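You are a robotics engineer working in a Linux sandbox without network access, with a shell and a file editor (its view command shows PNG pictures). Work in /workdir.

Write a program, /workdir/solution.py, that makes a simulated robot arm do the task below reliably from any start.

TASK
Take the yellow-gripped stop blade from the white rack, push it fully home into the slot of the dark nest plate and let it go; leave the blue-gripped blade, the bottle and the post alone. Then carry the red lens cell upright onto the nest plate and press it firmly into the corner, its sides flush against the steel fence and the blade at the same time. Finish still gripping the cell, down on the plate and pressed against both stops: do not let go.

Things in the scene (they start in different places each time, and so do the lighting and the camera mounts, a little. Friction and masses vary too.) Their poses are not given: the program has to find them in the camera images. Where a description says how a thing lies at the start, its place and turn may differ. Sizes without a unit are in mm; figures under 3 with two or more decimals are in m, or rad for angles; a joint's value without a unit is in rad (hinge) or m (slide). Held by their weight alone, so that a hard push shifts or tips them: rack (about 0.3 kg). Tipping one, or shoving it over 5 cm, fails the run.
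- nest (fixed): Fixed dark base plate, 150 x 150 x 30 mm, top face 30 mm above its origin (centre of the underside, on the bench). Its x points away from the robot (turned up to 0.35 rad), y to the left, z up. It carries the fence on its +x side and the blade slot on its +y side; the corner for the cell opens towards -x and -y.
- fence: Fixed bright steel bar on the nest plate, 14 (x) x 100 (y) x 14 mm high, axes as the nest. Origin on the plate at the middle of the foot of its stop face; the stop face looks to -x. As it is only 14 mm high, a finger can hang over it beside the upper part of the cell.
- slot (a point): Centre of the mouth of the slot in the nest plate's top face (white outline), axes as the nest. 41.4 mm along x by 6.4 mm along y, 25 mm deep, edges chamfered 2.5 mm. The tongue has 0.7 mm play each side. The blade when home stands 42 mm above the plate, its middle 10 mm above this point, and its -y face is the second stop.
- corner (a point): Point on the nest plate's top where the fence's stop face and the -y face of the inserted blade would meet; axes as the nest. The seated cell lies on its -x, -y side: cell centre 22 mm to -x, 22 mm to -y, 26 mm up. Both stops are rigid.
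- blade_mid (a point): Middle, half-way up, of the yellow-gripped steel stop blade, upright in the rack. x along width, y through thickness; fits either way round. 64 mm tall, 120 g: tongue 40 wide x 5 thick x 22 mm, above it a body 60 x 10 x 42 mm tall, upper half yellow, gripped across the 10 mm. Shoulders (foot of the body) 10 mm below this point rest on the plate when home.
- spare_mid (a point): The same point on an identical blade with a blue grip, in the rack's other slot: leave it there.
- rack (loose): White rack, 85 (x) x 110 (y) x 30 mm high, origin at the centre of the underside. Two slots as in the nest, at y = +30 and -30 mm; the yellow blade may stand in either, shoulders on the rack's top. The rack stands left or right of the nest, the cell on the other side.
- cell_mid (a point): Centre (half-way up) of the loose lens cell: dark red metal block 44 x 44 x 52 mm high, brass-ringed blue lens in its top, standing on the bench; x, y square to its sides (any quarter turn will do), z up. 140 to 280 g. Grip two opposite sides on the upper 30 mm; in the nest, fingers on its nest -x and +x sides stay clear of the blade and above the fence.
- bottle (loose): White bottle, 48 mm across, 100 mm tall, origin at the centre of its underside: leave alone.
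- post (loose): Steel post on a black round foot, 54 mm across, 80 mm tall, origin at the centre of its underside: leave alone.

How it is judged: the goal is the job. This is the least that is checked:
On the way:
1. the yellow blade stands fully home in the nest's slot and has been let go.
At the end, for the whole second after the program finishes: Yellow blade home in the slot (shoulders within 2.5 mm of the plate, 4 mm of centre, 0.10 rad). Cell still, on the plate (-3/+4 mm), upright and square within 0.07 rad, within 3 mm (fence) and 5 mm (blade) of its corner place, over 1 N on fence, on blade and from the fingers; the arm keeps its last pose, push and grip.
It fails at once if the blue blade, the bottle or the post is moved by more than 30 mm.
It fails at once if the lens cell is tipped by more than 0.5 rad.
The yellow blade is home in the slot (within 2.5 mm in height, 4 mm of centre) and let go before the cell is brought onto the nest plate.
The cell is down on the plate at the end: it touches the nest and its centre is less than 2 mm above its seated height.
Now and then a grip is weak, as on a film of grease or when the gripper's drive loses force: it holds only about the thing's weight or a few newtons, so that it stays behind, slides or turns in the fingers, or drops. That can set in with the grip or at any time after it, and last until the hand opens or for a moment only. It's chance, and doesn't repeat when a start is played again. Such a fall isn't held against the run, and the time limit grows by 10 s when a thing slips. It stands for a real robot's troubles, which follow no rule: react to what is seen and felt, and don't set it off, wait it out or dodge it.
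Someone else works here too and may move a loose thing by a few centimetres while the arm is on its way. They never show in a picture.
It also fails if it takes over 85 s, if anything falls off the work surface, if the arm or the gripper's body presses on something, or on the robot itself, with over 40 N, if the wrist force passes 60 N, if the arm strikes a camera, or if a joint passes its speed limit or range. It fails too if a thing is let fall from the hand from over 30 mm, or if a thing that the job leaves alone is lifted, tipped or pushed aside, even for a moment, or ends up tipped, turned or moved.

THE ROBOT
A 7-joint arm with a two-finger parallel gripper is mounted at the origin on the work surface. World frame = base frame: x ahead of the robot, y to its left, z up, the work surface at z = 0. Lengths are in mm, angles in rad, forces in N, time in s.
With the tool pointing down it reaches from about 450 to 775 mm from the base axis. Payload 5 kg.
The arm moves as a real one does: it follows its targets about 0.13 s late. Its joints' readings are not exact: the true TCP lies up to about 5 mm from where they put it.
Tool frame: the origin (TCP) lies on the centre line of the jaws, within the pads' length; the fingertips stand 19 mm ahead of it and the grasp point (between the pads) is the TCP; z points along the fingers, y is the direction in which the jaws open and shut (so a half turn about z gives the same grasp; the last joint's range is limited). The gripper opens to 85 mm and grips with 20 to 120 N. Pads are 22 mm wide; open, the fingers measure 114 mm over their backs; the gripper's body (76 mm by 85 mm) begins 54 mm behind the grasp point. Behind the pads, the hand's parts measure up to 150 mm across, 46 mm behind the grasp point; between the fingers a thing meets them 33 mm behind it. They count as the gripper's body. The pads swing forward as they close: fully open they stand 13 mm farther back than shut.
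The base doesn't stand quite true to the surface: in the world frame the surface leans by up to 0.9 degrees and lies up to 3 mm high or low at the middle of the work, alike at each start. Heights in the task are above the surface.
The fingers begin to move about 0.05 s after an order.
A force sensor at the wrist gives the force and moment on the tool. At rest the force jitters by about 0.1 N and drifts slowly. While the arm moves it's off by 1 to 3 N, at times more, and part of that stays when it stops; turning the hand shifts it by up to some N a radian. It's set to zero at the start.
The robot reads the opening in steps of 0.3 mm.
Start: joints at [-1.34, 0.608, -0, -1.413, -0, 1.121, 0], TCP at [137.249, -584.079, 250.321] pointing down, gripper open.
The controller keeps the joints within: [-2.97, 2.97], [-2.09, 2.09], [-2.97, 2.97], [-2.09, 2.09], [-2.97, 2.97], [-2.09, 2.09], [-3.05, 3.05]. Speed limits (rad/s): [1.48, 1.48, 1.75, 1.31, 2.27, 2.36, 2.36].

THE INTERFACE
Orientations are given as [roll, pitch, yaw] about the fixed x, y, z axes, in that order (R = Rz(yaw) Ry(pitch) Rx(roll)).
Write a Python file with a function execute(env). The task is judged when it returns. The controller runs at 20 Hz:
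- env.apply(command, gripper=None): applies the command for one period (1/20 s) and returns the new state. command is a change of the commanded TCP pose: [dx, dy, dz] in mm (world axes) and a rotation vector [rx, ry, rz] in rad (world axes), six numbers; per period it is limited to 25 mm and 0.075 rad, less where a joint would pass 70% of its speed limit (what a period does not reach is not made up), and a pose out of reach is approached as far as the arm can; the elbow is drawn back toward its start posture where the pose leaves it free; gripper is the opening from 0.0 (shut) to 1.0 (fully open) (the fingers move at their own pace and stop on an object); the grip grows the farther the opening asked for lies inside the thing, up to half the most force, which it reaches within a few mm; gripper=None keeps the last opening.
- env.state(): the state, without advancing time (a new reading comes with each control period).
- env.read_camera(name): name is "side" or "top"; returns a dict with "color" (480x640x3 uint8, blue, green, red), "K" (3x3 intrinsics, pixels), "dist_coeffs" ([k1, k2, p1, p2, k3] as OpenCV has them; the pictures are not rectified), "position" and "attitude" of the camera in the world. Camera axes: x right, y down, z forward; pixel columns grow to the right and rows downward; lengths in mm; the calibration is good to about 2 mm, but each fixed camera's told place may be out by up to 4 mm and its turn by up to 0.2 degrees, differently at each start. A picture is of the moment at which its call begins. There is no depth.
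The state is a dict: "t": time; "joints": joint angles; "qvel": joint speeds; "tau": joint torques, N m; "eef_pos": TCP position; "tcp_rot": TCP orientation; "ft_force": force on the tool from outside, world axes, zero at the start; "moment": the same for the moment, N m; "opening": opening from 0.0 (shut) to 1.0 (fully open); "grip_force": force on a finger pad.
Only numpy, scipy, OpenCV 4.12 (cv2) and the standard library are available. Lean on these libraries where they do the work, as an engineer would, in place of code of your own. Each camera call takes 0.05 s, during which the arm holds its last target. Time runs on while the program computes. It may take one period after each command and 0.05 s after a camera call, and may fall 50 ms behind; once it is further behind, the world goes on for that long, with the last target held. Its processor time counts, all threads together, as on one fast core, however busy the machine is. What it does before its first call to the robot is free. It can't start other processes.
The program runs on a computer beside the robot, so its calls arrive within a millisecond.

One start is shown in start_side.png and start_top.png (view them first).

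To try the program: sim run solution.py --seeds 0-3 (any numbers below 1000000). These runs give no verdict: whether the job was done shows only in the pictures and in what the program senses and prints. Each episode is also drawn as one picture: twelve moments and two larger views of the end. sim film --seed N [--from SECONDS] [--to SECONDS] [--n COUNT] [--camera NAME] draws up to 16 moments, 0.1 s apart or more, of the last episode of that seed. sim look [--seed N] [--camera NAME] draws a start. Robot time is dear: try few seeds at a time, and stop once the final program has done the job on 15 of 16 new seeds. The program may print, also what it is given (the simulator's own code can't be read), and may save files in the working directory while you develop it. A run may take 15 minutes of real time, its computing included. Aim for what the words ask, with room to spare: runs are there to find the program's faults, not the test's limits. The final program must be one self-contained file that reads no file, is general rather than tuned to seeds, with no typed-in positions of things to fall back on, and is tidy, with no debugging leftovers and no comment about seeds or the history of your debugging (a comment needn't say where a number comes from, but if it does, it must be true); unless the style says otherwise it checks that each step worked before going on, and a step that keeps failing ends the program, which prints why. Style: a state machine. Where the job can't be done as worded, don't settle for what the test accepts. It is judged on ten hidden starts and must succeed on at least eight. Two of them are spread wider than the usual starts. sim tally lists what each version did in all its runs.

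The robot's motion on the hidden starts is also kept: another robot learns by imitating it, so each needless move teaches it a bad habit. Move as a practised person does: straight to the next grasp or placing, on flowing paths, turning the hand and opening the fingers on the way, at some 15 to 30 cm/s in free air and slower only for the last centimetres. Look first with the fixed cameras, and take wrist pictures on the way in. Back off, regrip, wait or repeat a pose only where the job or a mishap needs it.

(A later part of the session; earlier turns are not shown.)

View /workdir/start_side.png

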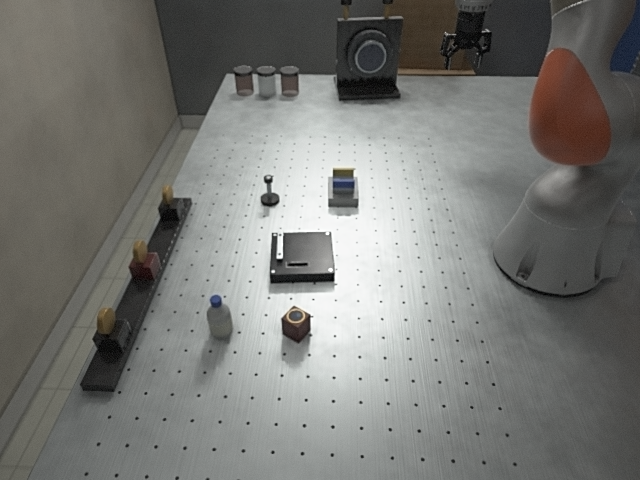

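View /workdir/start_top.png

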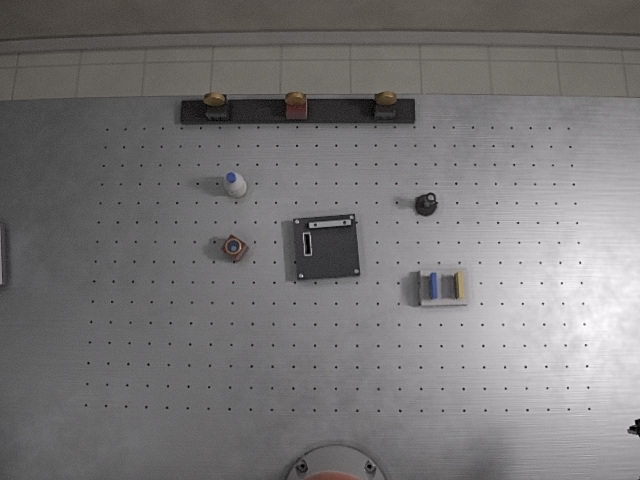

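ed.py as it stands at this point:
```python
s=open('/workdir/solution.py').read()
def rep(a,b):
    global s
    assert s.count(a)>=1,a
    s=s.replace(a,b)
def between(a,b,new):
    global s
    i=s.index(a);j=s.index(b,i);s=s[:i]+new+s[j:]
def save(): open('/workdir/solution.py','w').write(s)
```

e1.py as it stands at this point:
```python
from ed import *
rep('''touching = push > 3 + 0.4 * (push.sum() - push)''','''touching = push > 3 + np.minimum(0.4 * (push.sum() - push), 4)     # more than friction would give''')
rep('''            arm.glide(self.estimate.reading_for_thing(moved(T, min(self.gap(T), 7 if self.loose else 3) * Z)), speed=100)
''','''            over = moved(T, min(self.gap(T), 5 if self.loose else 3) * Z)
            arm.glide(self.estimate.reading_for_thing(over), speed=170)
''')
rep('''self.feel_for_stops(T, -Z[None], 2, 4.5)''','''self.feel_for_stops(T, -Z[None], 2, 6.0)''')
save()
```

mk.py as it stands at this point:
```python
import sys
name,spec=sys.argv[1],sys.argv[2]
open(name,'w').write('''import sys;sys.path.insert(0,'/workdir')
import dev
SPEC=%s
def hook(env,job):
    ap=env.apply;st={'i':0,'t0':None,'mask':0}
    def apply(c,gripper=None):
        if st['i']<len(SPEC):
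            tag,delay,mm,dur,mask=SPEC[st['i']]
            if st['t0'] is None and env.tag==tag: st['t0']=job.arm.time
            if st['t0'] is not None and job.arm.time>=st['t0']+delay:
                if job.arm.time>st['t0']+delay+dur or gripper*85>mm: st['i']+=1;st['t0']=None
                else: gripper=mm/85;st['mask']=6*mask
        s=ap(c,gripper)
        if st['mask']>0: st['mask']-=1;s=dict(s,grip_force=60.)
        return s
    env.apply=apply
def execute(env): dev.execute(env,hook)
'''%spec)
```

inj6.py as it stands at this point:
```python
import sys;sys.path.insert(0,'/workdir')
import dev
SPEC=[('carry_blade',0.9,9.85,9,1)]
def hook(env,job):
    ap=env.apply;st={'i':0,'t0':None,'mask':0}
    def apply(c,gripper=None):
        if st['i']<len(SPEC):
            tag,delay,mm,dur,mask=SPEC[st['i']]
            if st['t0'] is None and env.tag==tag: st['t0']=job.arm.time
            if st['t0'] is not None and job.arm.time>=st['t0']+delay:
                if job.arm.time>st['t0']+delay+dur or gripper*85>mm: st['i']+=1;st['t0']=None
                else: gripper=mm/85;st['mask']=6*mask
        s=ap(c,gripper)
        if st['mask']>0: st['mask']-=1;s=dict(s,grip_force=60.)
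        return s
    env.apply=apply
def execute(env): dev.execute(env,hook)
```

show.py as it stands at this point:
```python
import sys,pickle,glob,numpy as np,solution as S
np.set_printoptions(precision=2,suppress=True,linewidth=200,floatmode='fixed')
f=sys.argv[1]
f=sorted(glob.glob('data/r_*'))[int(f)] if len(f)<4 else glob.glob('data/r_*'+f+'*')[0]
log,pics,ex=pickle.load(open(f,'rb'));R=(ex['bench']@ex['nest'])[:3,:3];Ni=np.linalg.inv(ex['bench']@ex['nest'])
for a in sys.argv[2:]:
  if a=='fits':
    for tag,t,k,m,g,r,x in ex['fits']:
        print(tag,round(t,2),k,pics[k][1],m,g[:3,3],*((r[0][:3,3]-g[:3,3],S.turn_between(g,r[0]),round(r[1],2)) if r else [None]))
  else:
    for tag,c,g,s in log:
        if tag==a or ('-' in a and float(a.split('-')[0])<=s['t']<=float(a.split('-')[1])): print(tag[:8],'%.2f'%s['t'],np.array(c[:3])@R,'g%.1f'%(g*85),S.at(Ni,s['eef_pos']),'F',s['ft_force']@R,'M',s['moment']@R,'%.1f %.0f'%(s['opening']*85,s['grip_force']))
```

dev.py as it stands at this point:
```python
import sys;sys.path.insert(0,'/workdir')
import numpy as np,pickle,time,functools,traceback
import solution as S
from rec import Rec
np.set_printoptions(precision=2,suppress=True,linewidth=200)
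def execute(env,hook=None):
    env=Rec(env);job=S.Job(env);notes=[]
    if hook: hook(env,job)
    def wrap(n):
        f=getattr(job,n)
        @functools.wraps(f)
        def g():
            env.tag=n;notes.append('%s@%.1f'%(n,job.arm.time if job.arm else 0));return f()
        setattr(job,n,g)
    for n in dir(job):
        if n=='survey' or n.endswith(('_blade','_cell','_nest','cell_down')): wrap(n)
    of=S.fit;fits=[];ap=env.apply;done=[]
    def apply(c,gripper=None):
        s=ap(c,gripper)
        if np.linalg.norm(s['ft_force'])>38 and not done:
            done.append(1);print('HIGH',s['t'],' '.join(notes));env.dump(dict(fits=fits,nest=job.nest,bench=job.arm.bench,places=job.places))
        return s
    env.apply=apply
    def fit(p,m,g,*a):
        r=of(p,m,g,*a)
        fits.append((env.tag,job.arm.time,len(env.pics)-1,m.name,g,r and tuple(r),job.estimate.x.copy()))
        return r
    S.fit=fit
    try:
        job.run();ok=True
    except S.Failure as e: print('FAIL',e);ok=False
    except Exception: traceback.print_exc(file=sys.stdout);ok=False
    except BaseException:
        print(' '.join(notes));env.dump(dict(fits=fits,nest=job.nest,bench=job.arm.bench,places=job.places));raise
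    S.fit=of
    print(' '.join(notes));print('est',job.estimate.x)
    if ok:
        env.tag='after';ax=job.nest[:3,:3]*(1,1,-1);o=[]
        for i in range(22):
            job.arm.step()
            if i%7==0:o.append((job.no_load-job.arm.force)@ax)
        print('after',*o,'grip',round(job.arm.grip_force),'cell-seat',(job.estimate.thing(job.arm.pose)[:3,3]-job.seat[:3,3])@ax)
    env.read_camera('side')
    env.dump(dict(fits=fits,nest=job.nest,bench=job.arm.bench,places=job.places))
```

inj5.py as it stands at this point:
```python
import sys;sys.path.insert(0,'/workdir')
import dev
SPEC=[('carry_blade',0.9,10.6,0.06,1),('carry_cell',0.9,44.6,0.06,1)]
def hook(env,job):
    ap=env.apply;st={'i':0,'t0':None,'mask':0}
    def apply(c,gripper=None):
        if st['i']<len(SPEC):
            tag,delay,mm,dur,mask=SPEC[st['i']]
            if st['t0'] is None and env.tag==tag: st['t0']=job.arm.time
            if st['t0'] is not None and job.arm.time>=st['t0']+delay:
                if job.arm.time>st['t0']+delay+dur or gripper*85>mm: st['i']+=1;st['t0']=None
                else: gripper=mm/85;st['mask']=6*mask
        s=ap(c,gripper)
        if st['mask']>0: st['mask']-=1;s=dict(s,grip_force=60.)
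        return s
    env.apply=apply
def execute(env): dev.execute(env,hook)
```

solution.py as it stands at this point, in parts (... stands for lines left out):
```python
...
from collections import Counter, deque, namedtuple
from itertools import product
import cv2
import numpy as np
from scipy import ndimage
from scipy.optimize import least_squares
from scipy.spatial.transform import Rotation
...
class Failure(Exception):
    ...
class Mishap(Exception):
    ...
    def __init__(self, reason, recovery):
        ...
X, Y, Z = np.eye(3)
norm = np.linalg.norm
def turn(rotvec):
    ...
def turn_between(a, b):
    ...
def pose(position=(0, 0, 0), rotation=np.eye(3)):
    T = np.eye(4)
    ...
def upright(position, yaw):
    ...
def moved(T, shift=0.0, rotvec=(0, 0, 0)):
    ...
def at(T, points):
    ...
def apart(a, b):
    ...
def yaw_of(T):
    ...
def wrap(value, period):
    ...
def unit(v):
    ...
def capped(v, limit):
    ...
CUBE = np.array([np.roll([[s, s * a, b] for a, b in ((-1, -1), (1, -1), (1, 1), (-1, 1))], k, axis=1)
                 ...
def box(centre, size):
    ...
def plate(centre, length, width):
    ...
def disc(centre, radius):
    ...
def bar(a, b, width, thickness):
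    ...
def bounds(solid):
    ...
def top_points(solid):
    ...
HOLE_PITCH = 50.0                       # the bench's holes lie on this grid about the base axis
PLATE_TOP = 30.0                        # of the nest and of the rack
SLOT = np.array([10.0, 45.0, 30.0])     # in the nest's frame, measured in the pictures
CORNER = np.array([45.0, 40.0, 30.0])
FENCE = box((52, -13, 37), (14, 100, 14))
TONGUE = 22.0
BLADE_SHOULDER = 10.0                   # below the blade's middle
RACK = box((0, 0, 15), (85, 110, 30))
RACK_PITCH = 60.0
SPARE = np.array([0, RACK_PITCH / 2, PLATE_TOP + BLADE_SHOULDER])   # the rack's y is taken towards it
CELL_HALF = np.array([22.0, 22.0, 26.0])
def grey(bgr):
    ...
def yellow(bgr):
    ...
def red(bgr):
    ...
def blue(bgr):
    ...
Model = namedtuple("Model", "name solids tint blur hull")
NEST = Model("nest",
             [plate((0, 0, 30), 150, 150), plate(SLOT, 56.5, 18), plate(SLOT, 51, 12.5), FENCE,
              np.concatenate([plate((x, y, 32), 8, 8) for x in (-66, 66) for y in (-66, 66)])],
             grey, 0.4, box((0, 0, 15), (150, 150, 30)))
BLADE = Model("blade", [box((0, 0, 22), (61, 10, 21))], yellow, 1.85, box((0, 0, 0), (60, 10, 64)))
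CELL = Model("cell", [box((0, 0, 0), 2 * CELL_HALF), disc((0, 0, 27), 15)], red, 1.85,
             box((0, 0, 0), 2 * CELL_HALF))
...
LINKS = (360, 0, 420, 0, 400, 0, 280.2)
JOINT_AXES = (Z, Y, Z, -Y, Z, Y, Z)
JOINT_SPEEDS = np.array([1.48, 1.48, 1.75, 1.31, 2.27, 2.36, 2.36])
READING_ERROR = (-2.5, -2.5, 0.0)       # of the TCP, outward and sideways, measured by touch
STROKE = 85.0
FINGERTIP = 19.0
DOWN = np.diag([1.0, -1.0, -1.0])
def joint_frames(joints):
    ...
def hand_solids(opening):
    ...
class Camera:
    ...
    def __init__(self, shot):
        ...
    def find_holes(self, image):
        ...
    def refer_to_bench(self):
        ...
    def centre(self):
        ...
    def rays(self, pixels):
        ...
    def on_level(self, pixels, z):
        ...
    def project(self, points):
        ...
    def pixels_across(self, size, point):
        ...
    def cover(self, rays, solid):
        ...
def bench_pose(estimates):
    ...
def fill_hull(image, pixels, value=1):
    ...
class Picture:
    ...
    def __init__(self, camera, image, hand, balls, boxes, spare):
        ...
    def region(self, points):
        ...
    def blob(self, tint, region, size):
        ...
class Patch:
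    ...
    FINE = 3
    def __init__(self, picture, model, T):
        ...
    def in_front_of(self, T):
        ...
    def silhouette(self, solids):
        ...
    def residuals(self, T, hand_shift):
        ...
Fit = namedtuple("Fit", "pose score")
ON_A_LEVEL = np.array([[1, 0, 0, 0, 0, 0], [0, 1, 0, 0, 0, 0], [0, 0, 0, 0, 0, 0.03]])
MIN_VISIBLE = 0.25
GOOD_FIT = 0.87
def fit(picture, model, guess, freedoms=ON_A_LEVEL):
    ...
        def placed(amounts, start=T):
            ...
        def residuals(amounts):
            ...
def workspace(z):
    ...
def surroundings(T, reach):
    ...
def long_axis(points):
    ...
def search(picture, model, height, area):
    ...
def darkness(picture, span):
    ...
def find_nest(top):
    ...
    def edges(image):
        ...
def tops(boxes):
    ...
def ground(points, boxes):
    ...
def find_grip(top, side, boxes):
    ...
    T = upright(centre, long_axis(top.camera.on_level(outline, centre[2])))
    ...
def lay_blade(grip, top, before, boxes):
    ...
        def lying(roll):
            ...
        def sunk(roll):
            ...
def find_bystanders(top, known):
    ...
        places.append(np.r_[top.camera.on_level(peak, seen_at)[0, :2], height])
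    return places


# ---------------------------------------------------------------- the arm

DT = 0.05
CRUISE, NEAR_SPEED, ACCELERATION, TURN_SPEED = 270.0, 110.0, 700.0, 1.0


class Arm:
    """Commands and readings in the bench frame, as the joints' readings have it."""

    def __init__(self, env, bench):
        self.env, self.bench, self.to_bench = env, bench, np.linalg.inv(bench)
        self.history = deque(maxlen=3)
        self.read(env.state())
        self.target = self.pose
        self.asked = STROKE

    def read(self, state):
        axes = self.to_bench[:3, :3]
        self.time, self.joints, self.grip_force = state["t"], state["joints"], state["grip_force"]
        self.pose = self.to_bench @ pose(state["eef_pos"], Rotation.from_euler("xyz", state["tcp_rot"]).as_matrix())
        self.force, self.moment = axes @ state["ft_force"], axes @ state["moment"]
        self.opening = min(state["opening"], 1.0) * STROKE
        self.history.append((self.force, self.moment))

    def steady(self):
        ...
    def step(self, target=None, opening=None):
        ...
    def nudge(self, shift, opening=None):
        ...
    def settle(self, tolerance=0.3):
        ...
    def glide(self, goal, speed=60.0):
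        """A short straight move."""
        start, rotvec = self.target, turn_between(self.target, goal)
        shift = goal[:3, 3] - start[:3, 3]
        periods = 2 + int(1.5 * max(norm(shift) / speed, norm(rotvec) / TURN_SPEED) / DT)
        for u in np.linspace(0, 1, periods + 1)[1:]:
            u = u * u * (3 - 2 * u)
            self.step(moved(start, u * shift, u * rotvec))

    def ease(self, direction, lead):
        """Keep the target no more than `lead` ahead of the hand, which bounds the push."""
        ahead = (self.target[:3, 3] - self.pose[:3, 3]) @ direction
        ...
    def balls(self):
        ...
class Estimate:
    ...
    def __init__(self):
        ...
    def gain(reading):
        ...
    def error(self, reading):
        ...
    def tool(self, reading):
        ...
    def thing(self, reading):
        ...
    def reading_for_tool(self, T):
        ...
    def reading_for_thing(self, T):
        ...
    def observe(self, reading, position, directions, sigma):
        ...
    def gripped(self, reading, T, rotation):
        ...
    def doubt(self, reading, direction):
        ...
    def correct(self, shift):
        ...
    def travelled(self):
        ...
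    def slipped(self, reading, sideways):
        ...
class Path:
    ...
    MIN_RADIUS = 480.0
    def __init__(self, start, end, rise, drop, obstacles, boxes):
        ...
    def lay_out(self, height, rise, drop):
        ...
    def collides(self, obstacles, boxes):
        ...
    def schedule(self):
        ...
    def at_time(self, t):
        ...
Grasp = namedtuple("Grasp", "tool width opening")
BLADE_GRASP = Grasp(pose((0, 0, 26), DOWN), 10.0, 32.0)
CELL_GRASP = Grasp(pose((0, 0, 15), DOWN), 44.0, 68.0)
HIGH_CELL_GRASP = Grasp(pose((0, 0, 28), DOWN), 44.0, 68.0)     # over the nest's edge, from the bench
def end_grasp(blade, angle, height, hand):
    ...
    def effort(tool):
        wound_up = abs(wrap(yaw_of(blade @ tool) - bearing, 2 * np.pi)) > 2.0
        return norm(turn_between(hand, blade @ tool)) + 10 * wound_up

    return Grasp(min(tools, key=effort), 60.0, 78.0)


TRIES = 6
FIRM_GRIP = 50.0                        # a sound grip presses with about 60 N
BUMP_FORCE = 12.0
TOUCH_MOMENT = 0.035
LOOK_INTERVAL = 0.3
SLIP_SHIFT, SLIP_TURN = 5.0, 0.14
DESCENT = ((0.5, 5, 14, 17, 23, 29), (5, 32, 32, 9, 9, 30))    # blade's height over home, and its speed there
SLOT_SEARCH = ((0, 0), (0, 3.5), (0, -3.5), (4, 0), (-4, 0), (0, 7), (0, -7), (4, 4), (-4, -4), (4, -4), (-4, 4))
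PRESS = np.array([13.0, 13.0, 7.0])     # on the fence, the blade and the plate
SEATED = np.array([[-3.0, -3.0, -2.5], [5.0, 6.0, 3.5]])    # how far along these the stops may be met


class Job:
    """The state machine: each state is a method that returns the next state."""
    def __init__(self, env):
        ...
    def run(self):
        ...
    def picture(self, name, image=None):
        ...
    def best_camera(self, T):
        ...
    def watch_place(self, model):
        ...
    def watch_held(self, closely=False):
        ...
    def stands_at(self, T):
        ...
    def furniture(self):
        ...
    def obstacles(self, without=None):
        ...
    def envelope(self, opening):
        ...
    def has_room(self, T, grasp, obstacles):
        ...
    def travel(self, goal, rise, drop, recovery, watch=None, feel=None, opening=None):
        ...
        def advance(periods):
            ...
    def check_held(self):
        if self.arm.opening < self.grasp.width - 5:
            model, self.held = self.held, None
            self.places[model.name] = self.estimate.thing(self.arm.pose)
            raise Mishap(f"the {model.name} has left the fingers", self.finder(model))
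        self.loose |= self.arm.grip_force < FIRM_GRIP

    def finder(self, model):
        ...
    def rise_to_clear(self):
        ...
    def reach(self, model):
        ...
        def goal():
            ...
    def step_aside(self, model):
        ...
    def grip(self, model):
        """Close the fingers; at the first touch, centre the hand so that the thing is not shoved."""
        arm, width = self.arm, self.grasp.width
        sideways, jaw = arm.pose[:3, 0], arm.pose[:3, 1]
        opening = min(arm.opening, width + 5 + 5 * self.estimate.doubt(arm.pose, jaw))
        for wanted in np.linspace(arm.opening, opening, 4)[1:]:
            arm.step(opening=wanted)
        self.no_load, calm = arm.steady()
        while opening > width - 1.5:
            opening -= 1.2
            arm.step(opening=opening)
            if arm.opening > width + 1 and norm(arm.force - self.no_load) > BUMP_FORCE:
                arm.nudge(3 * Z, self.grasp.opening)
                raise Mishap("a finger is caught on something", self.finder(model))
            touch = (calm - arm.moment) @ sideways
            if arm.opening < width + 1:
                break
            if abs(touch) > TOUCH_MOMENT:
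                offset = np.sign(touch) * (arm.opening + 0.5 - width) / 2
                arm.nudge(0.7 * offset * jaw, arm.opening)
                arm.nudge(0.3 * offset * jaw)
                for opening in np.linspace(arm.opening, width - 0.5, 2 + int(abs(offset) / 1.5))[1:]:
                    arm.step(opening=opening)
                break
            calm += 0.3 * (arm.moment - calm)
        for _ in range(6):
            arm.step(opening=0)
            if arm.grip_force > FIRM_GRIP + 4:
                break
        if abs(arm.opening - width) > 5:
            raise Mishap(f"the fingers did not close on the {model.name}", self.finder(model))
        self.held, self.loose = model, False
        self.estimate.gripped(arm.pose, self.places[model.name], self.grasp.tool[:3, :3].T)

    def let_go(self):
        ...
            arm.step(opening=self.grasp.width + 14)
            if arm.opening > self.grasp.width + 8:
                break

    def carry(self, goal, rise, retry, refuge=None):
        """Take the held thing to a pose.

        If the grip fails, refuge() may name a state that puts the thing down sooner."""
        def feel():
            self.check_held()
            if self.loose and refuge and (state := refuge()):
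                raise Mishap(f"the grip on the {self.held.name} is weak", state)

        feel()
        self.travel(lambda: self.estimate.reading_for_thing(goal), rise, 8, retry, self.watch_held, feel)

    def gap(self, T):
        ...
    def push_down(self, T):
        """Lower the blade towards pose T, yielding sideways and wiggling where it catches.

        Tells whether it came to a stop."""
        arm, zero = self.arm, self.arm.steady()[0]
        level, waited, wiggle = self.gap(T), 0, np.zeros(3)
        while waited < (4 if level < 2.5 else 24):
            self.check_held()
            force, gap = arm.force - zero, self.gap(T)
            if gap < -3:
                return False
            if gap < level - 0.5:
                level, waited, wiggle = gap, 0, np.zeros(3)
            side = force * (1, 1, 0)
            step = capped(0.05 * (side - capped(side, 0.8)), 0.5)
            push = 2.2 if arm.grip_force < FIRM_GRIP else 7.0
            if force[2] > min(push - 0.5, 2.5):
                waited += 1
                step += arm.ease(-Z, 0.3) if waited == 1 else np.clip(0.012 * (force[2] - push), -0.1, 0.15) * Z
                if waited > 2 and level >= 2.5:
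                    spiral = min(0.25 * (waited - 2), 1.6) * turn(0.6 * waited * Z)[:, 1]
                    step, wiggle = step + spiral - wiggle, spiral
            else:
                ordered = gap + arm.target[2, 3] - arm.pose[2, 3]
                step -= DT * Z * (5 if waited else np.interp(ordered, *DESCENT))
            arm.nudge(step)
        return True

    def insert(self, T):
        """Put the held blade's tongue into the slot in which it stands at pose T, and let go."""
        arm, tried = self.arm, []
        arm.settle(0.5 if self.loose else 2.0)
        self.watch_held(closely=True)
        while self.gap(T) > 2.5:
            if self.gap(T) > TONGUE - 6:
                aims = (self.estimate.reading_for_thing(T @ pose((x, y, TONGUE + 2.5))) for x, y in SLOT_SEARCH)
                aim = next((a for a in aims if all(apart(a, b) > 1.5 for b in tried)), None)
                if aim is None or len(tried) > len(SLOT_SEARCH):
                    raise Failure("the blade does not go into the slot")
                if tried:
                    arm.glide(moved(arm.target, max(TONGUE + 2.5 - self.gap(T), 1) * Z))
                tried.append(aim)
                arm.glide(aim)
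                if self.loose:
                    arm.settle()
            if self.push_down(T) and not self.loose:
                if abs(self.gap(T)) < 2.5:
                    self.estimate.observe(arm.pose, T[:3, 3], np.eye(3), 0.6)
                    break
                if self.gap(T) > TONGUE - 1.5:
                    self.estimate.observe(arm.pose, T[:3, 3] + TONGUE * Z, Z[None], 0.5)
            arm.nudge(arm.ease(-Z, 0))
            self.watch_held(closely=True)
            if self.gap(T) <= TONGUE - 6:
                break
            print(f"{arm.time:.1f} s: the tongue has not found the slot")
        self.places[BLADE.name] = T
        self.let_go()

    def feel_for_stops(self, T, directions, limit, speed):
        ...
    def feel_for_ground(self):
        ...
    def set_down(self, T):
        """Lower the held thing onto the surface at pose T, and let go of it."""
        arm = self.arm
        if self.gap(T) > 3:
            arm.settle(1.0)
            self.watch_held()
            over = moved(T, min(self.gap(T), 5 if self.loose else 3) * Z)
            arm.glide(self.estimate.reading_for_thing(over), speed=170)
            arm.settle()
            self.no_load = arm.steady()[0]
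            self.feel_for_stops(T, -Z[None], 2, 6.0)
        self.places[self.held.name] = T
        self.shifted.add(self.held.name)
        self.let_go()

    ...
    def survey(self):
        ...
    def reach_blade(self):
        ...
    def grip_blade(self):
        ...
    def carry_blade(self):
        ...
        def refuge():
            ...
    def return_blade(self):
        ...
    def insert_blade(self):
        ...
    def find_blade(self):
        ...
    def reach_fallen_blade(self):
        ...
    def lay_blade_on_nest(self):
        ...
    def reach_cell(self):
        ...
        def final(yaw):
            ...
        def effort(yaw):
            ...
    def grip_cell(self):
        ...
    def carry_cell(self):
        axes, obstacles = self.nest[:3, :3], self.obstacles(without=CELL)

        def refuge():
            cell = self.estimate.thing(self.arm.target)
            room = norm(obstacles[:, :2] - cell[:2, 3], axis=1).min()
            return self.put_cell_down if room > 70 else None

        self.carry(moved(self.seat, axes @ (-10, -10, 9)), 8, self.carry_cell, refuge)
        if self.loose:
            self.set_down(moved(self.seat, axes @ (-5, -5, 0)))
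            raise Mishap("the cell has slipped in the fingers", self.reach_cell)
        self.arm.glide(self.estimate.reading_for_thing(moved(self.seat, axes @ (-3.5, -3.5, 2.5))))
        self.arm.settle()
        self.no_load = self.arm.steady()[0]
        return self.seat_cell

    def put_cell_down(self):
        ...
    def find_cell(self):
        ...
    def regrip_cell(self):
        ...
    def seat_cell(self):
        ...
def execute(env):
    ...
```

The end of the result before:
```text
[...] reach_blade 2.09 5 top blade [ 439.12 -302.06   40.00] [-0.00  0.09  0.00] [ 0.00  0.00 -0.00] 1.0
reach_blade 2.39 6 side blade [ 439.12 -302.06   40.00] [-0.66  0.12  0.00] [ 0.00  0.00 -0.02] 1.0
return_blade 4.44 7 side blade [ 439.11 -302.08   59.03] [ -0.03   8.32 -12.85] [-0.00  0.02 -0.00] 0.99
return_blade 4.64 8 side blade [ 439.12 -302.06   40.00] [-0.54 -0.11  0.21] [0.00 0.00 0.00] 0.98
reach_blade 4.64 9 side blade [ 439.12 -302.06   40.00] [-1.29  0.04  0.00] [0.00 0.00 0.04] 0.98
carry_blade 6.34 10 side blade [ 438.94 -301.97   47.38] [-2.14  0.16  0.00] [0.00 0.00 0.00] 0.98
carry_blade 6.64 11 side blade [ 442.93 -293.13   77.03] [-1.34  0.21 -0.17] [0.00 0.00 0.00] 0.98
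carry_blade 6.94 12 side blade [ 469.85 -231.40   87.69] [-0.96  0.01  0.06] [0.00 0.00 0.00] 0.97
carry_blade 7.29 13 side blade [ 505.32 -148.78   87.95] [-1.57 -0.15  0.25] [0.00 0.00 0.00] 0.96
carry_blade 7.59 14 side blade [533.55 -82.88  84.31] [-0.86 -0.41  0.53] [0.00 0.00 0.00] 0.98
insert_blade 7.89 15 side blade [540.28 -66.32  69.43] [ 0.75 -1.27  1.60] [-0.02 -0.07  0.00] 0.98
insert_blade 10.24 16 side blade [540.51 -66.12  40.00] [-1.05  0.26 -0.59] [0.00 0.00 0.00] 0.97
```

```bash
cd /workdir && cat > e1.py <<'E'
from ed import *
rep('''FIRM_GRIP = 50.0                        # a sound grip presses with about 60 N
''','')
rep('''CRUISE, NEAR_SPEED, ACCELERATION, TURN_SPEED = 270.0, 110.0, 700.0, 1.0
''','''CRUISE, NEAR_SPEED, ACCELERATION, TURN_SPEED = 270.0, 110.0, 700.0, 1.0
FIRM_GRIP = 50.0                        # a sound grip presses with about 60 N
''')
rep('''        self.history = deque(maxlen=3)
''','''        self.history = deque(maxlen=3)
        self.firm = False
        self.falters = 0                # how often the grip has gone from firm to weak
''')
rep('''        self.time, self.joints, self.grip_force = state["t"], state["joints"], state["grip_force"]
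''','''        self.time, self.joints = state["t"], state["joints"]
        was_firm, self.firm = self.firm, state["grip_force"] > FIRM_GRIP
        self.falters += was_firm and not self.firm
''')
rep('''        """A short straight move."""
        start, rotvec = self.target, turn_between(self.target, goal)
''','''        """A short straight move, broken off if the grip falters; tells whether it was finished."""
        start, rotvec, falters = self.target, turn_between(self.target, goal), self.falters
''')
rep('''            self.step(moved(start, u * shift, u * rotvec))
''','''            self.step(moved(start, u * shift, u * rotvec))
            if self.falters > falters:
                return False
        return True
''')
rep('''        self.loose |= self.arm.grip_force < FIRM_GRIP
''','''        self.loose |= self.arm.falters > 0 or not self.arm.firm

    def inspect_held(self, tolerance=0.5):
        """Come to rest and see how the thing sits in the fingers."""
        self.arm.settle(tolerance)
        self.check_held()
        self.watch_held(closely=self.held is BLADE)
''')
rep('''            if arm.grip_force > FIRM_GRIP + 4:
''','''            if arm.firm:
''')
rep('''        self.held, self.loose = model, False
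''','''        self.held, self.loose, arm.falters = model, False, 0
''')
rep('''push = 2.2 if arm.grip_force < FIRM_GRIP else 7.0''','''push = 7.0 if arm.firm else 2.2''')
rep('''        If the grip fails, refuge() may name a state that puts the thing down sooner."""
''','''        If the grip fails, refuge() may name a state that puts the thing down sooner; else
        the move ends higher, as the thing may hang lower than was last seen."""
        def aim():
            return self.estimate.reading_for_thing(moved(goal, 15 * self.loose * Z))

''')
rep('''self.travel(lambda: self.estimate.reading_for_thing(goal), rise, 8, retry, self.watch_held, feel)''','''self.travel(aim, rise, 8, retry, self.watch_held, feel)''')
rep('''DESCENT = ((0.5, 5, 14, 17, 23, 29), (5, 32, 32, 9, 9, 30))    # blade's height over home, and its speed there
''','''CREEP = 9.0                             # a speed at which the stiff arm may meet something
DESCENT = ((0.5, 5, 14, 17), (5, 32, 32, CREEP))    # blade's height over home, and its speed there
''')
rep('''        level, waited, wiggle = self.gap(T), 0, np.zeros(3)
        while waited < (4 if level < 2.5 else 24):
            self.check_held()
''','''        level, waited, wiggle, looked = self.gap(T), 0, np.zeros(3), False
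        while waited < (4 if level < 2.5 else 24):
            self.check_held()
            if level < TONGUE - 3.5 and not looked:
                self.watch_held()
                looked = True
''')
rep('''                ordered = gap + arm.target[2, 3] - arm.pose[2, 3]
                step -= DT * Z * (5 if waited else np.interp(ordered, *DESCENT))
''','''                speed = np.interp(gap + arm.target[2, 3] - arm.pose[2, 3], *DESCENT)
                step -= DT * Z * (5 if waited else min(speed, CREEP) if self.loose else speed)
''')
between('''        arm.settle(0.5 if self.loose else 2.0)
''','''            if self.push_down(T) and''','''        self.inspect_held(0.5 if self.loose else 2.0)
        while self.gap(T) > 2.5:
            if self.gap(T) > TONGUE - 6:
                aims = (self.estimate.reading_for_thing(T @ pose((x, y, TONGUE + 2.5))) for x, y in SLOT_SEARCH)
                aim = next((a for a in aims if all(apart(a, b) > 1.5 for b in tried)), None)
                if aim is None or len(tried) > len(SLOT_SEARCH):
                    raise Failure("the blade does not go into the slot")
                if tried:
                    arm.glide(moved(arm.target, max(TONGUE + 2.5 - self.gap(T), 1) * Z))
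                if not arm.glide(aim):
                    self.inspect_held()
                    continue
                tried.append(aim)
                if self.loose:
                    arm.settle()
''')
between('''        if self.gap(T) > 3:
            arm.settle(1.0)''','''        self.places[self.held.name] = T''','''        while self.gap(T) > 3:
            self.inspect_held(1.0)
            over = moved(T, min(self.gap(T), 5 if self.loose else 3) * Z)
            if arm.glide(self.estimate.reading_for_thing(over), speed=170):
                arm.settle()
                self.no_load = arm.steady()[0]
                self.feel_for_stops(T, -Z[None], 2, 6.0)
                break
''')
between('''        if self.loose:
            self.set_down(moved(self.seat''','''        self.no_load = self.arm.steady()[0]
        return self.seat_cell''','''        if not self.loose:
            self.arm.glide(self.estimate.reading_for_thing(moved(self.seat, axes @ (-3.5, -3.5, 2.5))))
            self.arm.settle()
            self.check_held()
        if self.loose:
            self.set_down(moved(self.seat, axes @ (-5, -5, 0)))
            raise Mishap("the cell has slipped in the fingers", self.reach_cell)
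''')
save()
E
python3 e1.py; grep -n "grip_force" solution.py; sed -i 's/round(job.arm.grip_force)/job.arm.firm/' dev.py
python3 - <<'E'
import pickle,glob,numpy as np
# grip force right after closing, and all natural weak spells
for f in sorted(glob.glob('/workdir/data/r_*')):
    try: log=pickle.load(open(f,'rb'))[0]
    except Exception: continue
    g=np.array([s['grip_force'] for _,c,gg,s in log]);cmd=np.array([gg if gg is not None else 1 for _,c,gg,s in log])
    held=np.convolve(cmd==0,np.ones(3))[:len(g)]==3
    w=held&(g<50)&(g>0.5)
    ok=g[held&(g>=50)]
    print(f[-14:-4],ok.min().round() if len(ok) else '',[(log[i][0][:9],round(log[i][3]['t'],2),round(g[i])) for i in np.nonzero(w)[0]][:9])
E
```

```text
591:        was_firm, self.firm = self.firm, state["grip_force"] > FIRM_GRIP
7464704586 59.0 []
9273877721 59.0 []
7633637046 58.0 []
1975673757 59.0 []
2275928179 58.0 []
2767528540 58.0 []
3164621046 59.0 []
4169843054 58.0 []
5012095724 60.0 [('carry_bla', 4.58, 43), ('carry_bla', 4.62, 40), ('carry_bla', 4.67, 40), ('return_bl', 4.72, 40), ('return_bl', 4.78, 40), ('return_bl', 4.83, 40), ('return_bl', 4.88, 40), ('return_bl', 4.92, 40), ('return_bl', 4.97, 40)]
4261650344 59.0 []
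5344864369 59.0 []
7925481625 58.0 []
4960718536 59.0 []
6546092135 59.0 []
6952322541 58.0 []
7998417473 58.0 []
2049885149 58.0 [('grip_blad', 12.77, 2)]
1438003789 58.0 []
3517252219 59.0 []
6512370810 59.0 []
8731141571 58.0 []
9345344054 58.0 []
1901190612 58.0 []
2235190982 58.0 []
8085114853 58.0 []
9134665361 58.0 []
1642233717 59.0 [('carry_bla', 5.89, 22), ('carry_bla', 5.94, 18), ('carry_bla', 5.99, 18), ('carry_bla', 6.04, 18), ('return_bl', 6.09, 18), ('return_bl', 6.14, 18), ('return_bl', 6.19, 18), ('return_bl', 6.24, 18), ('return_bl', 6.34, 18)]
1472052561 58.0 []
7891564208 59.0 []
1722552957 58.0 []
3835297461 58.0 []
6743838002 59.0 [('insert_bl', 6.22, 25), ('insert_bl', 6.27, 12), ('insert_bl', 6.32, 10)]
6794059479 59.0 [('insert_bl', 6.22, 25), ('insert_bl', 6.27, 12), ('insert_bl', 6.32, 10)]
2281676343 58.0 [('carry_bla', 4.09, 27), ('carry_bla', 4.14, 15), ('carry_bla', 4.19, 13), ('carry_bla', 4.24, 13), ('return_bl', 4.29, 12), ('return_bl', 4.34, 10), ('return_bl', 4.39, 7), ('return_bl', 4.44, 8)]
```

```bash
cd /workdir && sed -i 's/^FIRM_GRIP = 50.0 /FIRM_GRIP = 54.0 /' solution.py && sed -i "s/grip_force=60.)/grip_force=60.)/" mk.py
python3 mk.py inj5.py "[('insert_blade',0.3,10.6,0.11,0),('carry_cell',1.5,44.6,0.11,0)]"
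python3 mk.py inj6.py "[('carry_blade',1.45,10.6,0.11,0),('carry_cell',2.0,44.6,0.11,0)]"
sim run inj5.py --seeds 4; sim run inj6.py --seeds 8
```

```text
seed 4: ran (17.53 s, 0.13 s of it while the program computed)
  peaks (forces smoothed over 0.04 s; joint_speed as a share of its limit): {'wrist_N': 27.71, 'joint_speed': 0.59}
  printed:
    13.4 s, carry_cell: the cell has left the fingers
    FAIL the cell has toppled
    survey@0.0 reach_blade@0.1 grip_blade@3.1 carry_blade@4.0 insert_blade@5.8 reach_cell@7.8 grip_cell@10.6 carry_cell@11.5 find_cell@13.4
    est [ 0.3  -0.07  0.   -2.26 -2.62 -0.06  0.36 -0.   15.19]
    REC /workdir/data/r_1799223643417100679.pkl
seed 4 drawn, picture: /workdir/pics/film_47_4.png
1 run
seed 8: ran (22.15 s, 0.15 s of it while the program computed)
  peaks (forces smoothed over 0.04 s; joint_speed as a share of its limit): {'wrist_N': 23.63, 'joint_speed': 0.45}; upsets: ['cell was moved 16 mm at 2.1 s']
  printed:
    16.9 s, seat_cell: the cell gives way in the fingers
    survey@0.0 reach_blade@0.1 grip_blade@4.5 carry_blade@5.4 insert_blade@7.4 reach_cell@11.4 grip_cell@14.0 carry_cell@14.8 seat_cell@16.6 regrip_cell@16.9 reach_cell@17.0 grip_cell@17.2 seat_cell@18.0
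    est [-0.14  0.04 -0.08 -2.7  -2.45 -0.09  0.03  0.   15.22]
    after [12.54 12.97  7.51] [12.51 13.08  7.45] [12.41 13.24  7.52] [12.3  13.25  7.69] grip True cell-seat [-0.11  2.01 -0.28]
    REC /workdir/data/r_1799223673769135070.pkl
seed 8 drawn, picture: /workdir/pics/film_48_8.png
1 run
```

```bash
cd /workdir && python3 show.py 3643417 12.6-13.6 | cut -c1-150; python3 show.py 3643417 5.8-7.9 | cut -c1-150| awk 'NR%2==0'; python3 show.py 3673769 6.6-11.5 | cut -c1-150| awk 'NR%2==0'
```

View /workdir/pics/film_47_4.png

```text
carry_ce 12.63 [  7.06 -11.51   0.00] g0.0 [-110.32  215.09  140.18] F [ 0.52  0.92 -1.32] M [ 0.03 -0.00 -0.01] 43.2 61
carry_ce 12.68 [ 10.59 -17.26  -0.00] g0.0 [-103.10  203.45  140.23] F [ 0.38  2.87 -1.70] M [0.11 0.06 0.00] 43.2 61
carry_ce 12.78 [ 10.59 -17.26   0.00] g0.0 [-88.72 179.85 140.21] F [ 0.37  0.37 -1.42] M [-0.00 -0.00 -0.00] 43.2 61
carry_ce 12.83 [  7.06 -11.51  -0.00] g0.0 [-82.58 169.80 140.20] F [-0.26  2.59 -2.29] M [ 0.14  0.06 -0.02] 43.2 61
carry_ce 12.88 [  7.06 -11.51  -0.00] g0.0 [-75.36 158.14 140.20] F [ 0.65  1.09 -1.59] M [ 0.03 -0.00 -0.01] 43.2 61
carry_ce 12.93 [  7.06 -11.51  -0.00] g0.0 [-68.09 146.30 140.20] F [-0.11 -0.38 -1.32] M [ 0.01 -0.01 -0.01] 43.2 61
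carry_ce 12.98 [ 10.59 -17.26  -0.00] g0.0 [-60.85 134.51 140.20] F [-0.03  1.99 -0.80] M [ 0.12  0.05 -0.01] 43.2 61
carry_ce 13.08 [ 10.59 -17.26   0.00] g44.6 [-46.41 110.87 140.21] F [-0.22  0.49 -1.31] M [-0.01 -0.00 -0.00] 43.2 61
carry_ce 13.13 [  7.06 -11.51   0.00] g44.6 [-40.19 100.83 140.22] F [-1.33  1.82 -1.04] M [ 0.11  0.15 -0.01] 44.6 0
carry_ce 13.18 [  7.06 -11.50   2.56] g0.0 [-32.96  89.18 140.32] F [ 0.86  1.05 -0.98] M [ 0.04  0.00 -0.01] 44.6 0
carry_ce 13.23 [  7.03 -11.46   2.41] g0.0 [-25.74  77.29 141.04] F [-0.34  1.23 -1.09] M [ 0.02  0.01 -0.00] 38.7 0
carry_ce 13.28 [ 4.18 -6.82 -1.17] g0.0 [-18.64  65.74 142.51] F [0.61 0.93 0.62] M [-0.02 -0.04 -0.01] 31.3 0
carry_ce 13.33 [ 2.39 -3.90 -0.93] g0.0 [-12.35  55.51 143.53] F [-0.08 -1.47  1.35] M [-0.10 -0.08 -0.00] 23.9 0
carry_ce 13.38 [ 0.99 -1.61 -0.45] g0.0 [ -7.64  47.63 143.62] F [ 0.63 -0.97  0.15] M [-0.10 -0.07 -0.01] 16.6 0
find_cel 13.43 [0.00 0.00 0.00] g68.0 [ -4.61  42.42 143.27] F [ 1.13 -0.50 -0.33] M [-0.08 -0.06 -0.01] 8.9 0
find_cel 13.48 [0.00 0.00 1.31] g68.0 [ -2.94  39.51 142.98] F [ 0.67 -0.74 -0.42] M [-0.04 -0.03 -0.00] 14.8 0
find_cel 13.53 [0.00 0.00 2.24] g68.0 [ -2.17  38.13 143.20] F [ 0.29 -0.09 -0.99] M [-0.01 -0.01 -0.00] 22.2 0
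find_cel 13.58 [0.00 0.00 4.32] g68.0 [ -1.83  37.52 144.25] F [ 0.04  0.68 -1.05] M [ 0.02 -0.02 -0.01] 29.6 0
insert_b 5.88 [0.00 0.00 0.00] g0.0 [11.70 47.85 95.56] F [ 0.58  0.06 -1.71] M [ 0.02 -0.02  0.01] 9.2 59
insert_b 6.03 [-0.00  0.16 -1.77] g0.0 [11.81 48.07 93.91] F [ 1.12  0.26 -0.89] M [ 0.02 -0.03  0.00] 9.2 59
insert_b 6.13 [ 0.00 -0.00 -0.45] g0.0 [11.81 48.27 91.93] F [ 0.78  0.42 -1.69] M [ 0.01 -0.03  0.01] 9.2 59
insert_b 6.23 [ 0.00 -0.00 -0.45] g10.6 [11.80 48.37 90.34] F [1.07 0.12 0.12] M [ 0.01 -0.03  0.01] 10.6 0
insert_b 6.33 [ 0.00 -0.00 -0.45] g0.0 [11.82 48.41 89.30] F [ 0.68 -0.30  0.50] M [-0.02 -0.03  0.01] 10.6 0
insert_b 6.43 [-0.20 -0.06  1.16] g0.0 [12.07 48.52 89.12] F [-5.54 -1.78 31.29] M [-0.33  1.42  0.00] 7.7 62
insert_b 6.53 [-0.37 -0.17  0.15] g0.0 [11.99 48.46 89.31] F [ 1.72 -0.44 11.30] M [-0.05 -0.16  0.01] 7.7 59
insert_b 6.63 [ 0.34 -0.29  0.00] g0.0 [11.50 48.18 89.38] F [1.69 0.18 4.50] M [ 0.13 -0.19  0.01] 7.7 59
insert_b 6.73 [ 0.54  0.46 -0.03] g0.0 [11.49 47.80 89.39] F [-0.44  1.47  4.93] M [0.36 0.31 0.03] 7.7 59
insert_b 6.83 [-0.53  0.78 -0.01] g0.0 [12.17 48.14 89.38] F [ 0.32 -0.65  5.51] M [-0.18  0.20  0.02] 7.7 59
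insert_b 6.93 [-0.88 -0.32 -0.01] g0.0 [12.03 49.15 89.38] F [ 2.52 -0.10  4.72] M [-0.16 -0.22  0.01] 7.7 59
insert_b 7.03 [ 0.01 -0.97 -0.02] g0.0 [10.83 49.29 89.37] F [4.52 0.59 4.87] M [ 0.08 -0.81 -0.00] 7.7 59
insert_b 7.13 [ 1.04 -0.33 -0.02] g0.0 [10.66 48.26 89.48] F [4.87 1.70 3.61] M [ 0.41 -0.89 -0.03] 7.7 59
insert_b 7.23 [ 0.74  0.71 -0.04] g0.0 [11.37 47.36 89.36] F [-1.69  3.27  8.61] M [0.78 0.57 0.03] 7.7 59
insert_b 7.33 [-0.44  0.96  0.03] g0.0 [12.58 47.93 89.34] F [-5.44  0.54 13.07] M [0.02 1.54 0.00] 7.7 60
insert_b 7.43 [-1.22 -0.13  0.09] g0.0 [12.44 49.08 89.37] F [-0.29 -1.78  7.99] M [-0.55  0.27 -0.01] 7.7 59
insert_b 7.53 [-0.28 -0.93 -0.02] g0.0 [11.15 49.60 89.40] F [ 1.77 -0.60  2.65] M [-0.27 -0.25  0.03] 7.7 59
insert_b 7.63 [0.00 0.00 0.24] g0.0 [10.47 48.73 89.56] F [5.64 1.96 3.08] M [ 0.46 -1.17 -0.03] 7.7 59
insert_b 7.78 [0.00 0.00 0.00] g24.0 [ 9.98 47.74 89.58] F [ 0.77  0.12 -0.37] M [ 0.01 -0.01  0.01] 13.6 0
carry_bl 6.70 [ -3.68 -14.97  -6.41] g0.0 [ 23.05  85.83 143.47] F [ 1.53 -0.84 -0.91] M [-0.07  0.02 -0.02] 8.9 58
carry_bl 6.80 [-1.06 -4.30 -7.04] g0.0 [ 18.18  65.88 136.74] F [ 0.78 -1.37 -0.02] M [-0.13  0.01 -0.03] 8.9 58
carry_bl 6.90 [ -0.05  -0.20 -10.78] g0.0 [ 14.85  52.76 124.58] F [ 0.75 -1.60  0.56] M [-0.12  0.04 -0.02] 8.9 58
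carry_bl 7.05 [-0.00  0.00 -1.98] g0.0 [ 13.22  47.52 104.88] F [ 1.95  0.58 -1.14] M [-0.01 -0.01 -0.03] 10.6 0
carry_bl 7.15 [0.00 0.00 3.75] g0.0 [12.86 47.08 98.73] F [ 1.10  0.05 -3.37] M [ 0.01 -0.01 -0.01] 8.3 63
carry_bl 7.25 [ 0.00 -0.00  1.98] g0.0 [ 12.89  46.96 101.61] F [ 1.38 -0.14 -2.09] M [ 0.00 -0.00 -0.02] 8.3 63
carry_bl 7.35 [-0.00  0.00  0.68] g0.0 [ 13.07  46.90 105.92] F [ 1.22 -0.01 -0.87] M [-0.00  0.01 -0.00] 8.3 63
insert_b 7.45 [0.00 0.00 0.00] g0.0 [ 13.09  46.88 108.13] F [ 1.52  0.26 -0.96] M [ 0.01 -0.01 -0.02] 8.3 63
insert_b 7.60 [ 0.08 -0.00 -0.56] g0.0 [ 13.06  46.90 108.97] F [ 1.46  0.28 -0.73] M [ 0.02  0.01 -0.02] 8.3 63
insert_b 7.70 [ 0.27 -0.01 -1.98] g0.0 [ 13.20  46.88 108.23] F [ 1.27  0.40 -0.52] M [ 0.00  0.01 -0.02] 8.3 63
insert_b 7.80 [ 0.27 -0.01 -1.98] g0.0 [ 13.58  46.86 105.45] F [ 1.57  0.23 -0.38] M [ 0.02 -0.01 -0.02] 8.3 63
insert_b 7.90 [ 0.08 -0.00 -0.56] g0.0 [ 14.03  46.84 101.85] F [ 1.60  0.06 -1.91] M [ 0.00 -0.01 -0.01] 8.3 63
insert_b 8.00 [0.00 0.00 0.00] g0.0 [14.27 46.85 99.67] F [ 1.38  0.17 -1.32] M [ 0.01 -0.00 -0.02] 8.3 63
insert_b 8.10 [0.00 0.00 0.00] g0.0 [14.37 46.83 99.09] F [ 1.04 -0.04 -0.80] M [ 0.01  0.01 -0.02] 8.3 63
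insert_b 8.20 [-0.00 -0.00 -0.45] g0.0 [14.42 46.83 98.83] F [ 1.21 -0.36 -0.50] M [ 0.00  0.00 -0.01] 8.3 63
insert_b 8.30 [-0.00 -0.00 -0.45] g0.0 [14.43 46.82 98.15] F [ 1.56  0.12 -1.15] M [ 0.01 -0.01 -0.01] 8.3 63
insert_b 8.40 [-0.00 -0.00 -0.45] g0.0 [14.43 46.82 97.29] F [ 1.70  0.05 -1.29] M [ 0.01  0.01 -0.01] 8.3 63
insert_b 8.50 [-0.00 -0.00 -0.45] g0.0 [14.42 46.82 96.40] F [ 1.27  0.48 -1.19] M [ 0.01 -0.01 -0.02] 8.3 63
insert_b 8.60 [-0.00 -0.00 -0.45] g0.0 [14.43 46.82 95.51] F [ 1.13  0.01 -0.70] M [ 0.01 -0.00 -0.01] 8.3 63
insert_b 8.70 [-0.00 -0.00 -0.45] g0.0 [14.42 46.82 94.60] F [ 1.58  0.19 -1.01] M [ 0.01  0.01 -0.03] 8.3 63
insert_b 8.80 [-0.00 -0.00 -0.45] g0.0 [14.42 46.82 93.71] F [ 1.51  0.44 -1.06] M [ 0.00  0.01 -0.03] 8.3 63
insert_b 8.90 [-0.00 -0.00 -0.45] g0.0 [14.43 46.82 92.81] F [ 1.76  0.98 -1.40] M [ 0.02 -0.02 -0.02] 8.3 63
insert_b 9.00 [-0.00 -0.00 -0.45] g0.0 [14.43 46.82 91.91] F [ 1.84  0.10 -1.07] M [-0.01  0.01 -0.02] 8.3 63
insert_b 9.15 [-0.00 -0.00 -0.45] g0.0 [14.42 46.83 90.83] F [ 1.95  0.12 -1.17] M [ 0.01 -0.01 -0.02] 8.3 63
insert_b 9.25 [-0.00 -0.00 -0.45] g0.0 [14.43 46.83 90.07] F [ 1.21  0.54 -1.26] M [ 0.01 -0.00 -0.02] 8.3 63
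insert_b 9.35 [-0.00 -0.00 -0.45] g0.0 [14.43 46.84 89.20] F [ 1.49  0.64 -1.26] M [ 0.02 -0.00 -0.02] 8.3 63
insert_b 9.45 [-0.00 -0.00 -0.45] g0.0 [14.43 46.84 88.31] F [ 1.07  0.60 -1.21] M [ 0.00  0.00 -0.02] 8.3 63
insert_b 9.55 [-0.00  0.01 -0.45] g0.0 [14.43 46.83 87.41] F [ 1.06  1.07 -1.51] M [ 0.00 -0.00 -0.03] 8.3 63
insert_b 9.65 [-0.00 -0.00 -0.45] g0.0 [14.42 46.84 86.51] F [ 1.17  0.55 -1.19] M [ 0.01 -0.01 -0.03] 8.3 63
insert_b 9.75 [-0.00 -0.00 -0.45] g0.0 [14.42 46.85 85.61] F [ 1.71  0.16 -1.22] M [ 0.01 -0.00 -0.03] 8.3 63
insert_b 9.85 [-0.00 -0.00 -0.45] g0.0 [14.42 46.85 84.70] F [ 1.43  0.22 -1.02] M [ 0.01 -0.01 -0.02] 8.3 63
insert_b 9.95 [-0.00 -0.00 -0.45] g0.0 [14.42 46.86 83.81] F [ 1.71  0.31 -0.85] M [-0.00  0.00 -0.01] 8.3 63
insert_b 10.05 [-0.00 -0.00 -0.45] g0.0 [14.43 46.85 82.91] F [ 1.13  0.30 -1.29] M [ 0.00 -0.01 -0.02] 8.3 63
insert_b 10.15 [-0.00 -0.00 -0.45] g0.0 [14.43 46.86 82.01] F [ 1.20  0.12 -1.24] M [ 0.01 -0.00  0.00] 8.3 63
insert_b 10.25 [-0.00 -0.00 -0.45] g0.0 [14.43 46.85 81.11] F [ 1.58  0.26 -0.87] M [ 0.00  0.00 -0.02] 8.3 63
insert_b 10.35 [-0.00 -0.00 -0.45] g0.0 [14.42 46.86 80.21] F [ 1.68  0.05 -1.03] M [ 0.00  0.01 -0.00] 8.3 63
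insert_b 10.45 [-0.00 -0.00 -0.45] g0.0 [14.42 46.85 79.31] F [ 1.35  0.12 -1.07] M [ 0.01  0.00 -0.02] 8.3 63
insert_b 10.55 [-0.00 -0.00 -0.45] g0.0 [14.42 46.85 78.40] F [ 1.39  0.22 -1.31] M [ 0.01  0.01 -0.02] 8.3 63
insert_b 10.65 [-0.00 -0.00 -0.45] g0.0 [14.42 46.86 77.51] F [ 1.51  0.27 -0.70] M [ 0.01  0.00 -0.02] 8.3 63
insert_b 10.75 [-0.00 -0.00 -0.45] g0.0 [14.43 46.86 76.61] F [ 1.82  0.20 -1.15] M [-0.00 -0.00 -0.02] 8.3 63
insert_b 10.85 [ 0.00 -0.00 -0.30] g0.0 [14.42 46.85 75.72] F [ 1.49 -0.02 -1.17] M [ 0.00  0.00 -0.01] 8.3 63
insert_b 10.95 [-0.00  0.00 -0.25] g0.0 [14.43 46.85 75.07] F [-2.16  0.56 17.88] M [ 0.17  0.85 -0.02] 8.3 66
insert_b 11.05 [-0.25  0.05  0.15] g0.0 [14.44 46.84 75.04] F [-3.31  0.92 21.42] M [ 0.26  1.07 -0.02] 8.3 66
insert_b 11.15 [-0.04  0.01  0.09] g0.0 [14.35 46.87 75.14] F [2.83 0.21 5.01] M [-0.00 -0.24 -0.01] 8.3 64
insert_b 11.30 [0.00 0.00 0.00] g24.0 [13.96 46.94 75.17] F [2.03 0.23 0.35] M [-0.01 -0.06 -0.02] 8.3 64
insert_b 11.40 [0.00 0.00 0.00] g24.0 [13.85 46.96 75.15] F [ 1.69  0.45 -0.18] M [ 0.01  0.00 -0.02] 21.6 0
```

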